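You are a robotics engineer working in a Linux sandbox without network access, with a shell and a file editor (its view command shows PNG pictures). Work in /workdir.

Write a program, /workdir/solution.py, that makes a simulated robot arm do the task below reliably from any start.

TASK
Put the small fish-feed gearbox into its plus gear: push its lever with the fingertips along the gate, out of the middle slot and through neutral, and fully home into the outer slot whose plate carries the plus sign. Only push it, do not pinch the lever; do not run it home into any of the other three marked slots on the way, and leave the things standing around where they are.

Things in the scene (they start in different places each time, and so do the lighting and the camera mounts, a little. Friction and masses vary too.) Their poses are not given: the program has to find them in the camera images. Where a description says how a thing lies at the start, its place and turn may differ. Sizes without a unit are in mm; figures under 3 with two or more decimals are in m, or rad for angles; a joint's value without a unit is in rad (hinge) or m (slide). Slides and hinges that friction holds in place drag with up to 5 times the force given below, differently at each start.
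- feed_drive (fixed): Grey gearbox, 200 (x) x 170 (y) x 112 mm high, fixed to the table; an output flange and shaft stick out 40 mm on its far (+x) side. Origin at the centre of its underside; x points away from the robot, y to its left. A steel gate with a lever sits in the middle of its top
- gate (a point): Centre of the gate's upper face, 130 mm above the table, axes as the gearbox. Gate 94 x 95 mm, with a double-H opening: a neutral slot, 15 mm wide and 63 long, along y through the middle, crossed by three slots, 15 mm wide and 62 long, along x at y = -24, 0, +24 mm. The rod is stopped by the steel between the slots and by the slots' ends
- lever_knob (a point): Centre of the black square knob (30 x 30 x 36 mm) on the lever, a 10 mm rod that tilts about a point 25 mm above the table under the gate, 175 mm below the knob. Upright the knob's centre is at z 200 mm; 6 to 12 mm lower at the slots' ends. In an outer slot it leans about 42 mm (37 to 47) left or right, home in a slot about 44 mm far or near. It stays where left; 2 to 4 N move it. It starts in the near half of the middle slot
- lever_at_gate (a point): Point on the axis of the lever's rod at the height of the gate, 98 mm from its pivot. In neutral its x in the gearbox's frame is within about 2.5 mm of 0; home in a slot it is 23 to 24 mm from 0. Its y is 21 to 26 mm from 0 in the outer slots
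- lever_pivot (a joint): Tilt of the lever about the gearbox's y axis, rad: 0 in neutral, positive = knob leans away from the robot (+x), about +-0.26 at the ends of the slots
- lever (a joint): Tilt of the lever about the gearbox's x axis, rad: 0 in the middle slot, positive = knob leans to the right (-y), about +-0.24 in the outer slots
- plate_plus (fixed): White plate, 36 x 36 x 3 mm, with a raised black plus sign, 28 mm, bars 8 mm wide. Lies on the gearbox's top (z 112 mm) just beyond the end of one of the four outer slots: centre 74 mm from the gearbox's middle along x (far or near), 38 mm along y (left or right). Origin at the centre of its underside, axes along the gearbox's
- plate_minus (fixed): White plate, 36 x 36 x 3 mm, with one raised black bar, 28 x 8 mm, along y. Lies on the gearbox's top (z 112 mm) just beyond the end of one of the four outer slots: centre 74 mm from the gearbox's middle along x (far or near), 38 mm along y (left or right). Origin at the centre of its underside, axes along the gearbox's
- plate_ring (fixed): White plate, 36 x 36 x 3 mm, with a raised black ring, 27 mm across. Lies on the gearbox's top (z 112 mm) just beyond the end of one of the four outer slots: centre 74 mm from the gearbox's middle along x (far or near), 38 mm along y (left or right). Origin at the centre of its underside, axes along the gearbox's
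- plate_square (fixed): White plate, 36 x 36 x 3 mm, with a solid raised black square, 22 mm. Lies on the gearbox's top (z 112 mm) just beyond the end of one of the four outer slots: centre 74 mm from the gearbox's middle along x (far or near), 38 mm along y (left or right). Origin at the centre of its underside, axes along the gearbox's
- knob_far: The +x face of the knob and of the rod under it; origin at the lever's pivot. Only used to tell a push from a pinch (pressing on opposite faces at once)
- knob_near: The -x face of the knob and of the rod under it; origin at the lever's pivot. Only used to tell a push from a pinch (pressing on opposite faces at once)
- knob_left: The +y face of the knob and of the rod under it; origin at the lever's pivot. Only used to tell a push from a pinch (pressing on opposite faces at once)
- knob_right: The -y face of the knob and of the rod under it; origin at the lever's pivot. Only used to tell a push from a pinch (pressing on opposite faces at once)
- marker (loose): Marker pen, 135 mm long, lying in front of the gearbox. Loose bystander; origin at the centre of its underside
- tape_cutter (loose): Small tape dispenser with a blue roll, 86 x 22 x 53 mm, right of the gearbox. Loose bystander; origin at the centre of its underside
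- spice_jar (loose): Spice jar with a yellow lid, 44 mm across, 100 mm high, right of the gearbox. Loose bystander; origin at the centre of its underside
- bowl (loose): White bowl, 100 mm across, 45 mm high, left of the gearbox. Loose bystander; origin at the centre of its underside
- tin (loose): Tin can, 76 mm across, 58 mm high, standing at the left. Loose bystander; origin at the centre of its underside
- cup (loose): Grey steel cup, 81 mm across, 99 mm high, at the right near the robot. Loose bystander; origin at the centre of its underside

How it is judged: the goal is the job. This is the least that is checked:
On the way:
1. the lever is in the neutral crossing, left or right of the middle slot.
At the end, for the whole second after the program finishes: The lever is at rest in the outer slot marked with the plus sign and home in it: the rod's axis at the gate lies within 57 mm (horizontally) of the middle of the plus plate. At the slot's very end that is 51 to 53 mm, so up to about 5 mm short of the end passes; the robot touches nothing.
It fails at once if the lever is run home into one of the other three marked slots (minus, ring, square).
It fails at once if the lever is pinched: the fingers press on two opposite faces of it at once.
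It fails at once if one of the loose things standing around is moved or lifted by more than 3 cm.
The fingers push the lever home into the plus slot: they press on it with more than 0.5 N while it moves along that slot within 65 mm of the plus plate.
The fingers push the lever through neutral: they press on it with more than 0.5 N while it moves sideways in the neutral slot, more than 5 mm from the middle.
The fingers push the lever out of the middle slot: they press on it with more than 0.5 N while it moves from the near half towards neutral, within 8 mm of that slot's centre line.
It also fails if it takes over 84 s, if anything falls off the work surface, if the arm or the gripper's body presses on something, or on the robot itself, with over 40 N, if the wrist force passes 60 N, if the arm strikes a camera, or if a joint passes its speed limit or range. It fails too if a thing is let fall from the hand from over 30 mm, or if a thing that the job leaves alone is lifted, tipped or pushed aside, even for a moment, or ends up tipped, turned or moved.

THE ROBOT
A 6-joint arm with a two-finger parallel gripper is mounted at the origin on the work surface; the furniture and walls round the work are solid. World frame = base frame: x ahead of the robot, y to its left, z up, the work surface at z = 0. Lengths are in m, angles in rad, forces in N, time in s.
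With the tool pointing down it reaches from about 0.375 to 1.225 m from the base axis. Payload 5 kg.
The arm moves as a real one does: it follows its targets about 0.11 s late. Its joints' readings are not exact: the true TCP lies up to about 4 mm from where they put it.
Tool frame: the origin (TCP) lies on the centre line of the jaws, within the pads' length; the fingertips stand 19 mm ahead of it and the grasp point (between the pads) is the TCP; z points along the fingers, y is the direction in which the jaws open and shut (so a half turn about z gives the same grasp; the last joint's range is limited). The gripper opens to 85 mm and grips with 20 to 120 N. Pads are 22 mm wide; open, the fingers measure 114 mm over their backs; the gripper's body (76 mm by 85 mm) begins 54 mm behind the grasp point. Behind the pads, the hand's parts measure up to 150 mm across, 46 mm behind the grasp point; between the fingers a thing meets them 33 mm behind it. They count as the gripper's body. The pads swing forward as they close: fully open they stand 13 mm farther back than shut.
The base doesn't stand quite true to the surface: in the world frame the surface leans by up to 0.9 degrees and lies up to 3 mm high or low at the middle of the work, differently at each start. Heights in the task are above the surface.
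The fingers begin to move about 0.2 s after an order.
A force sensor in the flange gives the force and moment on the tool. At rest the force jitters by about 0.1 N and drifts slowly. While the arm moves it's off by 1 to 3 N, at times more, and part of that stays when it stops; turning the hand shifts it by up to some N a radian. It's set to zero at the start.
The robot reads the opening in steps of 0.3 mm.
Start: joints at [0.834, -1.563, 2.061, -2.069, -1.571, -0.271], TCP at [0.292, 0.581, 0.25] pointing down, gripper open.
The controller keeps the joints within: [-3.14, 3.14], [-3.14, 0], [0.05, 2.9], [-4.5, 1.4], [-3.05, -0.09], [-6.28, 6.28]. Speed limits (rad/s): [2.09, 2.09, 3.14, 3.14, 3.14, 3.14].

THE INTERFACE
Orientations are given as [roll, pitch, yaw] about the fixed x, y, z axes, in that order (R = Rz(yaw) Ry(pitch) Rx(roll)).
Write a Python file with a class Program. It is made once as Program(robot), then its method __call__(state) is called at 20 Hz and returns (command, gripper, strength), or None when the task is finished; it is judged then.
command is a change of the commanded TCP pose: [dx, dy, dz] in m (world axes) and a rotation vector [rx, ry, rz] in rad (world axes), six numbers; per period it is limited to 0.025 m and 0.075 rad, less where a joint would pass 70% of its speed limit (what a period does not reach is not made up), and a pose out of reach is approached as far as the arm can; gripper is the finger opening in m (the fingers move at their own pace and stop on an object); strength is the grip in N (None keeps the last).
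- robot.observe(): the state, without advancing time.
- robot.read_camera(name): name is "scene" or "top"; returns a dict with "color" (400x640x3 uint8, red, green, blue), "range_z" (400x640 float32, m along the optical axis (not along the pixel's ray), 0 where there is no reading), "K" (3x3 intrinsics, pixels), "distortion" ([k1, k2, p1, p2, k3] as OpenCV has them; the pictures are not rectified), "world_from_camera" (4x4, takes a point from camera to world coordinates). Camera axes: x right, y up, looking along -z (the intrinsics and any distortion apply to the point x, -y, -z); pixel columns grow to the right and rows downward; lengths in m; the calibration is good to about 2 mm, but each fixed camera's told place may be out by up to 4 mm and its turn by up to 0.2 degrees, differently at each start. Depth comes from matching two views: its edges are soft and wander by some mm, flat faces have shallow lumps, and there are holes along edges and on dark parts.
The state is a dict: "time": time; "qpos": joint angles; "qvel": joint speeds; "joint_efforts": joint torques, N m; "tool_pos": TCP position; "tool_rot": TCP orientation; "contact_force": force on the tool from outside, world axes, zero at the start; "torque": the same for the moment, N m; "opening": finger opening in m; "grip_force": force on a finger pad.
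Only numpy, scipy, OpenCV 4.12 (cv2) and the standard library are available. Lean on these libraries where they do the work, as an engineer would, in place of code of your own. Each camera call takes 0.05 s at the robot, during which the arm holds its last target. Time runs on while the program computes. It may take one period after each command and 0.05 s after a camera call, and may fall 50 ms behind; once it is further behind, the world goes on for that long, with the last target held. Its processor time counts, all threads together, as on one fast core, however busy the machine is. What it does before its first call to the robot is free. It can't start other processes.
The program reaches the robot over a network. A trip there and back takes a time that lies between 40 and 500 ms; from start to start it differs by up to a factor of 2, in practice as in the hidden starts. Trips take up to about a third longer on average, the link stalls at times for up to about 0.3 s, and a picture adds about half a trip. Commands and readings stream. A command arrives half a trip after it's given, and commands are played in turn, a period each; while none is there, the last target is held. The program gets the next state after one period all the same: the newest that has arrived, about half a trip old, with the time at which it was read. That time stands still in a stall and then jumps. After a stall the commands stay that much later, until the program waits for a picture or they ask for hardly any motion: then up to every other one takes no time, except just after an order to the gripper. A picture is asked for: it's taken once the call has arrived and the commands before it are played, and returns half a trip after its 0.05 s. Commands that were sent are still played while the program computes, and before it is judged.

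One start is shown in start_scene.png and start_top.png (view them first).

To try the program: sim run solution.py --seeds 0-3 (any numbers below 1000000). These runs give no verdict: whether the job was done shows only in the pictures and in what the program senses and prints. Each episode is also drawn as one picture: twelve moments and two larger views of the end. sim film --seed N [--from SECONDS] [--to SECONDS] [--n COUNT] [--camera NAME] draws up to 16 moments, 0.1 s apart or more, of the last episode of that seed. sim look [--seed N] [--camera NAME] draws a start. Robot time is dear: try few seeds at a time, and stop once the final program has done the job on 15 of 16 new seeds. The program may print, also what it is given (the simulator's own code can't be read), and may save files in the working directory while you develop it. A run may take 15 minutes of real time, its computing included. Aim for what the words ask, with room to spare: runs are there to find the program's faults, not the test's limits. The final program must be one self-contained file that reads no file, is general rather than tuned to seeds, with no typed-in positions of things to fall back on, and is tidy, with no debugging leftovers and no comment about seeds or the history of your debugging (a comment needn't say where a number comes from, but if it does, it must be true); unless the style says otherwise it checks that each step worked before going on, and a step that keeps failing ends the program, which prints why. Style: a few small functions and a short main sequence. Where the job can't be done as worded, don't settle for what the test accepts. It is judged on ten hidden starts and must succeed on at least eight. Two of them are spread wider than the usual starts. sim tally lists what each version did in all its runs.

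View /workdir/start_scene.png

View /workdir/start_top.png

```bash
cd /workdir; ls -la; sim --help; sim run --help; nproc; python3 -c "import matplotlib; print(matplotlib.__version__)"
```

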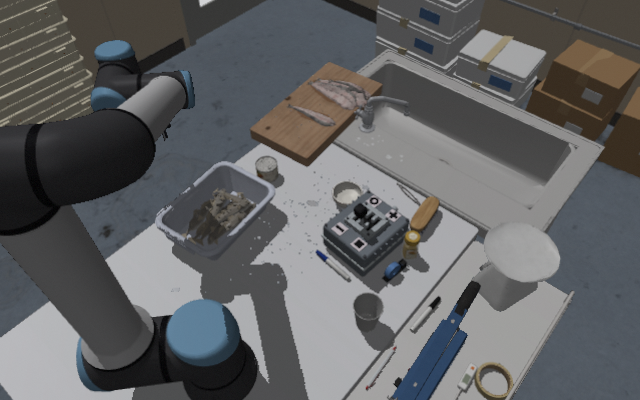

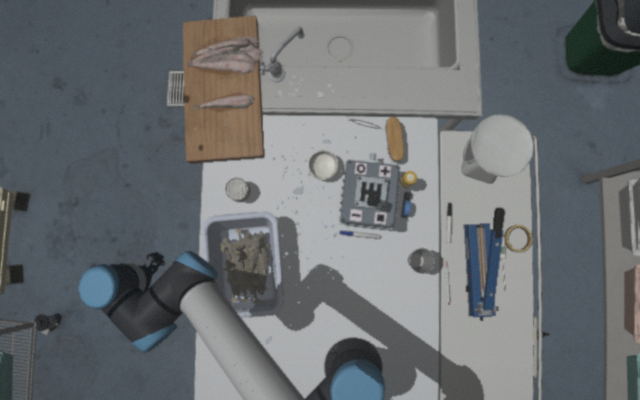

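```text
total 696
drwxr-xr-x  3 agent agent   4096 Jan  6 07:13 .
drwxr-xr-x 23 root  root    4096 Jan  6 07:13 ..
drwxr-xr-x  2 agent agent   4096 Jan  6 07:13 pics
-rw-r--r--  1 agent agent 339476 Jan  1  1970 start_scene.png
-rw-r--r--  1 agent agent 359490 Jan  1  1970 start_top.png
usage: sim [-h] {run,look,film,tally} ...

positional arguments:
  {run,look,film,tally}

options:
  -h, --help            show this help message and exit
usage: sim run [-h] [--seeds SEEDS] [--film] program

positional arguments:
  program

options:
  -h, --help     show this help message and exit
  --seeds SEEDS
  --film
4
Traceback (most recent call last):
  File "<string>", line 1, in <module>
    import matplotlib; print(matplotlib.__version__)
    ^^^^^^^^^^^^^^^^^
ModuleNotFoundError: No module named 'matplotlib'
```

```bash
cd /workdir; mkdir -p data; cat > grab.py <<'E'
import numpy as np, pickle, time, os
class Program:
    def __init__(s, robot):
        s.r=robot
    def __call__(s, st):
        d={'state':st}
        for n in ('top','scene'):
            d[n]=[s.r.read_camera(n) for i in range(3)]
        d['after']=s.r.observe()
        k=len(os.listdir('/workdir/data'))
        pickle.dump(d,open('/workdir/data/g%03d.pkl'%k,'wb'))
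        print(k,st,d['after']['time'])
        for n in ('top','scene'):
            c=d[n][0]; print(n,c['K'],c['distortion'],c['world_from_camera'])
        return None
E
sim look --help; sim run grab.py --seeds 0-5; ls data pics; sim tally
```

```text
usage: sim look [-h] [--seed SEED] [--camera CAMERA]

options:
  -h, --help       show this help message and exit
  --seed SEED
  --camera CAMERA
seed 0: ran (3.09 s)
  peaks (forces smoothed over 0.04 s; joint_speed as a share of its limit): {'wrist_N': 0.03, 'joint_speed': 0.0}
  printed:
    2 {'time': 0.0, 'qpos': array([ 0.8339945 , -1.56330284,  2.06121034, -2.06879788, -1.5708006 ,
           -0.27101445]), 'qvel': array([ 3.81965087e-04, -5.58735809e-05, -6.89523826e-04, -4.87817821e-04,
           -6.18565713e-04, -1.47437637e-04]), 'joint_efforts': array([-5.78005974e-02, -4.25951021e+01, -4.13247388e+01, -4.12148450e+00,
           -2.03574144e-02,  2.20026095e-03]), 'tool_pos': array([0.29195145, 0.58075771, 0.25034124]), 'tool_rot': array([ 3.14156336e+00, -8.94771817e-05,  1.10500894e+00]), 'contact_force': array([0., 0., 0.]), 'torque': array([-3.11766288e-05, -4.38665128e-04,  2.65353098e-04]), 'grip_force': 0.0, 'opening': 0.085408} 1.7083
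    top [[439.25810051   0.         317.21366632]
     [  0.         439.25810051 207.93531055]
     [  0.           0.           1.        ]] [-0.09169711  0.          0.          0.          0.        ] [[ 0.00409284  0.99589198 -0.0904567   0.40375223]
     [-0.99997092  0.00349393 -0.0067783   0.11600183]
     [-0.0064344   0.09048182  0.99587732  1.44749285]
     [ 0.          0.          0.          1.        ]]
    scene [[508.94965132   0.         321.96838206]
     [  0.         508.94965132 199.92025474]
     [  0.           0.           1.        ]] [0.02985586 0.         0.         0.         0.        ] [[ 0.65090352  0.58928062 -0.47861567 -0.22084852]
     [-0.75863863  0.48152957 -0.43885841 -0.56088495]
     [-0.02814316  0.64875081  0.76048034  1.27442146]
     [ 0.          0.          0.          1.        ]]
seed 1: ran (2.81 s)
  peaks (forces smoothed over 0.04 s; joint_speed as a share of its limit): {'wrist_N': 0.03, 'joint_speed': 0.0}
  printed:
    0 {'time': 0.0, 'qpos': array([ 0.83400114, -1.56329671,  2.06120096, -2.06880477, -1.57079862,
           -0.27099684]), 'qvel': array([-9.58162345e-06,  2.95949678e-04, -8.60745802e-04,  3.28985561e-04,
            9.26508830e-04,  5.60820505e-04]), 'joint_efforts': array([-6.84385963e-01, -4.14806023e+01, -4.16548555e+01, -4.15025898e+00,
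           -2.05048283e-02,  5.03937839e-03]), 'tool_pos': array([0.29195217, 0.58076548, 0.25034406]), 'tool_rot': array([ 3.14156255e+00, -9.97804448e-05,  1.10499798e+00]), 'contact_force': array([0., 0., 0.]), 'torque': array([0.00508438, 0.00338939, 0.00191585]), 'grip_force': 0.0, 'opening': 0.085408} 1.4417
    top [[439.25810051   0.         317.21366632]
     [  0.         439.25810051 207.93531055]
     [  0.           0.           1.        ]] [-0.09169711  0.          0.          0.          0.        ] [[-0.01926277  0.99837723 -0.05358975  0.4235408 ]
     [-0.99978471 -0.01882107  0.00873486  0.11782577]
     [ 0.00771207  0.05374647  0.99852483  1.44287943]
     [ 0.          0.          0.          1.        ]]
    scene [[508.94965132   0.         321.96838206]
     [  0.         508.94965132 199.92025474]
     [  0.           0.           1.        ]] [0.02985586 0.         0.         0.         0.        ] [[ 0.66095479  0.57827654 -0.47826249 -0.18989481]
     [-0.75035348  0.50043846 -0.43189234 -0.53136544]
     [-0.01041226  0.64432724  0.76467901  1.29091984]
     [ 0.          0.          0.          1.        ]]
seed 2: ran (2.61 s)
  peaks (forces smoothed over 0.04 s; joint_speed as a share of its limit): {'wrist_N': 0.03, 'joint_speed': 0.0}
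  printed:
    1 {'time': 0.0, 'qpos': array([ 0.83401019, -1.56329657,  2.06120534, -2.06879852, -1.57080602,
           -0.27099121]), 'qvel': array([-0.00038541, -0.00041134,  0.00050384, -0.00024986,  0.00056141,
           -0.00052541]), 'joint_efforts': array([ 8.86728257e-02, -4.28646873e+01, -4.12447560e+01, -4.11448777e+00,
           -1.84744801e-02, -3.89747569e-03]), 'tool_pos': array([0.29194566, 0.58076376, 0.2503405 ]), 'tool_rot': array([ 3.14155831e+00, -8.74132287e-05,  1.10500140e+00]), 'contact_force': array([0., 0., 0.]), 'torque': array([-7.80509750e-05,  7.38649081e-04,  5.57010436e-04]), 'grip_force': 0.0, 'opening': 0.085408} 1.2583
    top [[439.25810051   0.         317.21366632]
     [  0.         439.25810051 207.93531055]
     [  0.           0.           1.        ]] [-0.09169711  0.          0.          0.          0.        ] [[-0.02902381  0.99557431 -0.08938356  0.3862699 ]
     [-0.99946102 -0.03027636 -0.01268915  0.09479522]
     [-0.0153392   0.0889671   0.99591644  1.46742531]
     [ 0.          0.          0.          1.        ]]
    scene [[508.94965132   0.         321.96838206]
     [  0.         508.94965132 199.92025474]
     [  0.           0.           1.        ]] [0.02985586 0.         0.         0.         0.        ] [[ 0.66574027  0.56716023 -0.48489088 -0.22859408]
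     [-0.74617423  0.50276192 -0.43641091 -0.56548592]
     [-0.00373024  0.65234939  0.7579092   1.27817133]
     [ 0.          0.          0.          1.        ]]
seed 3: ran (3.48 s)
  peaks (forces smoothed over 0.04 s; joint_speed as a share of its limit): {'wrist_N': 0.03, 'joint_speed': 0.0}
  printed:
    3 {'time': 0.0, 'qpos': array([ 0.8340037 , -1.56329761,  2.06119865, -2.06879928, -1.57078963,
           -0.27100016]), 'qvel': array([-6.78508351e-04,  4.72771889e-04, -3.21833841e-05,  3.18287718e-04,
            6.39508075e-05, -3.73152197e-04]), 'joint_efforts': array([ 7.69302823e-01, -4.31520529e+01, -4.11615477e+01, -4.10059884e+00,
            1.14438642e-02, -7.86524040e-04]), 'tool_pos': array([0.29194867, 0.58076764, 0.2503454 ]), 'tool_rot': array([ 3.14157182e+00, -9.99862623e-05,  1.10500387e+00]), 'contact_force': array([0., 0., 0.]), 'torque': array([-0.00400265,  0.00062692,  0.00305132]), 'grip_force': 0.0, 'opening': 0.085408} 2.0833
    top [[439.25810051   0.         317.21366632]
     [  0.         439.25810051 207.93531055]
     [  0.           0.           1.        ]] [-0.09169711  0.          0.          0.          0.        ] [[-0.01247073  0.99599027 -0.08858819  0.38386076]
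     [-0.99988106 -0.01322518 -0.00793451  0.10320936]
     [-0.00907429  0.0884787   0.99603673  1.45962453]
     [ 0.          0.          0.          1.        ]]
    scene [[508.94965132   0.         321.96838206]
     [  0.         508.94965132 199.92025474]
     [  0.           0.           1.        ]] [0.02985586 0.         0.         0.         0.        ] [[ 0.6898913   0.53245589 -0.4904495  -0.23541648]
     [-0.72347985  0.53056112 -0.44168066 -0.54645355]
     [ 0.02503797  0.65954198  0.75125061  1.27560188]
     [ 0.          0.          0.          1.        ]]
seed 4: ran (2.92 s)
  peaks (forces smoothed over 0.04 s; joint_speed as a share of its limit): {'wrist_N': 0.03, 'joint_speed': 0.0}
  printed:
    4 {'time': 0.0, 'qpos': array([ 0.83400271, -1.56329645,  2.06120349, -2.06879379, -1.57079718,
           -0.27100077]), 'qvel': array([ 5.80585858e-05,  1.71636005e-04, -7.03880726e-04,  2.84484227e-05,
           -1.01692583e-03,  4.08516497e-04]), 'joint_efforts': array([-4.79005170e-01, -4.15764983e+01, -4.16357865e+01, -4.14755964e+00,
           -2.24568434e-02, -2.99055351e-03]), 'tool_pos': array([0.29194805, 0.58076299, 0.25034101]), 'tool_rot': array([ 3.14156763e+00, -8.68965010e-05,  1.10500348e+00]), 'contact_force': array([0., 0., 0.]), 'torque': array([ 0.00071004, -0.00132801,  0.00621443]), 'grip_force': 0.0, 'opening': 0.085408} 1.5417
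    top [[439.25810051   0.         317.21366632]
     [  0.         439.25810051 207.93531055]
     [  0.           0.           1.        ]] [-0.09169711  0.          0.          0.          0.        ] [[-0.03148951  0.99597356 -0.08393496  0.42010163]
     [-0.99946439 -0.03062864  0.01152474  0.11895082]
     [ 0.00890752  0.08425291  0.99640459  1.44310511]
     [ 0.          0.          0.          1.        ]]
    scene [[508.94965132   0.         321.96838206]
     [  0.         508.94965132 199.92025474]
     [  0.           0.           1.        ]] [0.02985586 0.         0.         0.         0.        ] [[ 6.60285756e-01  5.84575235e-01 -4.71481193e-01 -1.98074858e-01]
     [-7.51013881e-01  5.13172723e-01 -4.15489961e-01 -5.26034764e-01]
     [-9.33853892e-04  6.28431023e-01  7.77864755e-01  1.31253864e+00]
     [ 0.00000000e+00  0.00000000e+00  0.00000000e+00  1.00000000e+00]]
seed 5: ran (3.36 s)
  peaks (forces smoothed over 0.04 s; joint_speed as a share of its limit): {'wrist_N': 0.03, 'joint_speed': 0.0}
  printed:
    5 {'time': 0.0, 'qpos': array([ 0.83400424, -1.56330361,  2.06120175, -2.06880976, -1.57079605,
           -0.27100898]), 'qvel': array([ 4.10756029e-04,  8.96868112e-04, -5.76001471e-04, -4.40956955e-04,
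            3.18714170e-04,  2.62823425e-07]), 'joint_efforts': array([-7.75133618e-02, -4.28701677e+01, -4.12536117e+01, -4.10959422e+00,
           -3.28043325e-02,  2.51175458e-03]), 'tool_pos': array([0.29195014, 0.58076718, 0.25034849]), 'tool_rot': array([ 3.14156206e+00, -1.11153277e-04,  1.10501322e+00]), 'contact_force': array([0., 0., 0.]), 'torque': array([-0.00598071, -0.00210348, -0.00051024]), 'grip_force': 0.0, 'opening': 0.085408} 1.9583
    top [[439.25810051   0.         317.21366632]
     [  0.         439.25810051 207.93531055]
     [  0.           0.           1.        ]] [-0.09169711  0.          0.          0.          0.        ] [[-0.01848888  0.99502026 -0.0979431   0.38160815]
     [-0.99977044 -0.01945971 -0.0089661   0.09675984]
     [-0.01082739  0.09775484  0.99515163  1.46781042]
     [ 0.          0.          0.          1.        ]]
    scene [[508.94965132   0.         321.96838206]
     [  0.         508.94965132 199.92025474]
     [  0.           0.           1.        ]] [0.02985586 0.         0.         0.         0.        ] [[ 0.64589214  0.57778275 -0.49898941 -0.21488109]
     [-0.7631879   0.47225925 -0.44103904 -0.5402573 ]
     [-0.01917239  0.66568633  0.74598534  1.27026071]
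     [ 0.          0.          0.          1.        ]]
6 run
data:
g000.pkl
g001.pkl
g002.pkl
g003.pkl
g004.pkl
g005.pkl

pics:
version 1, grab.py: 6 runs, on seeds 0-5; peak wrist force 0 N, highest fall 0 mm, largest shift of a thing to be left alone 0 mm
The program as it stands hasn't run.
```

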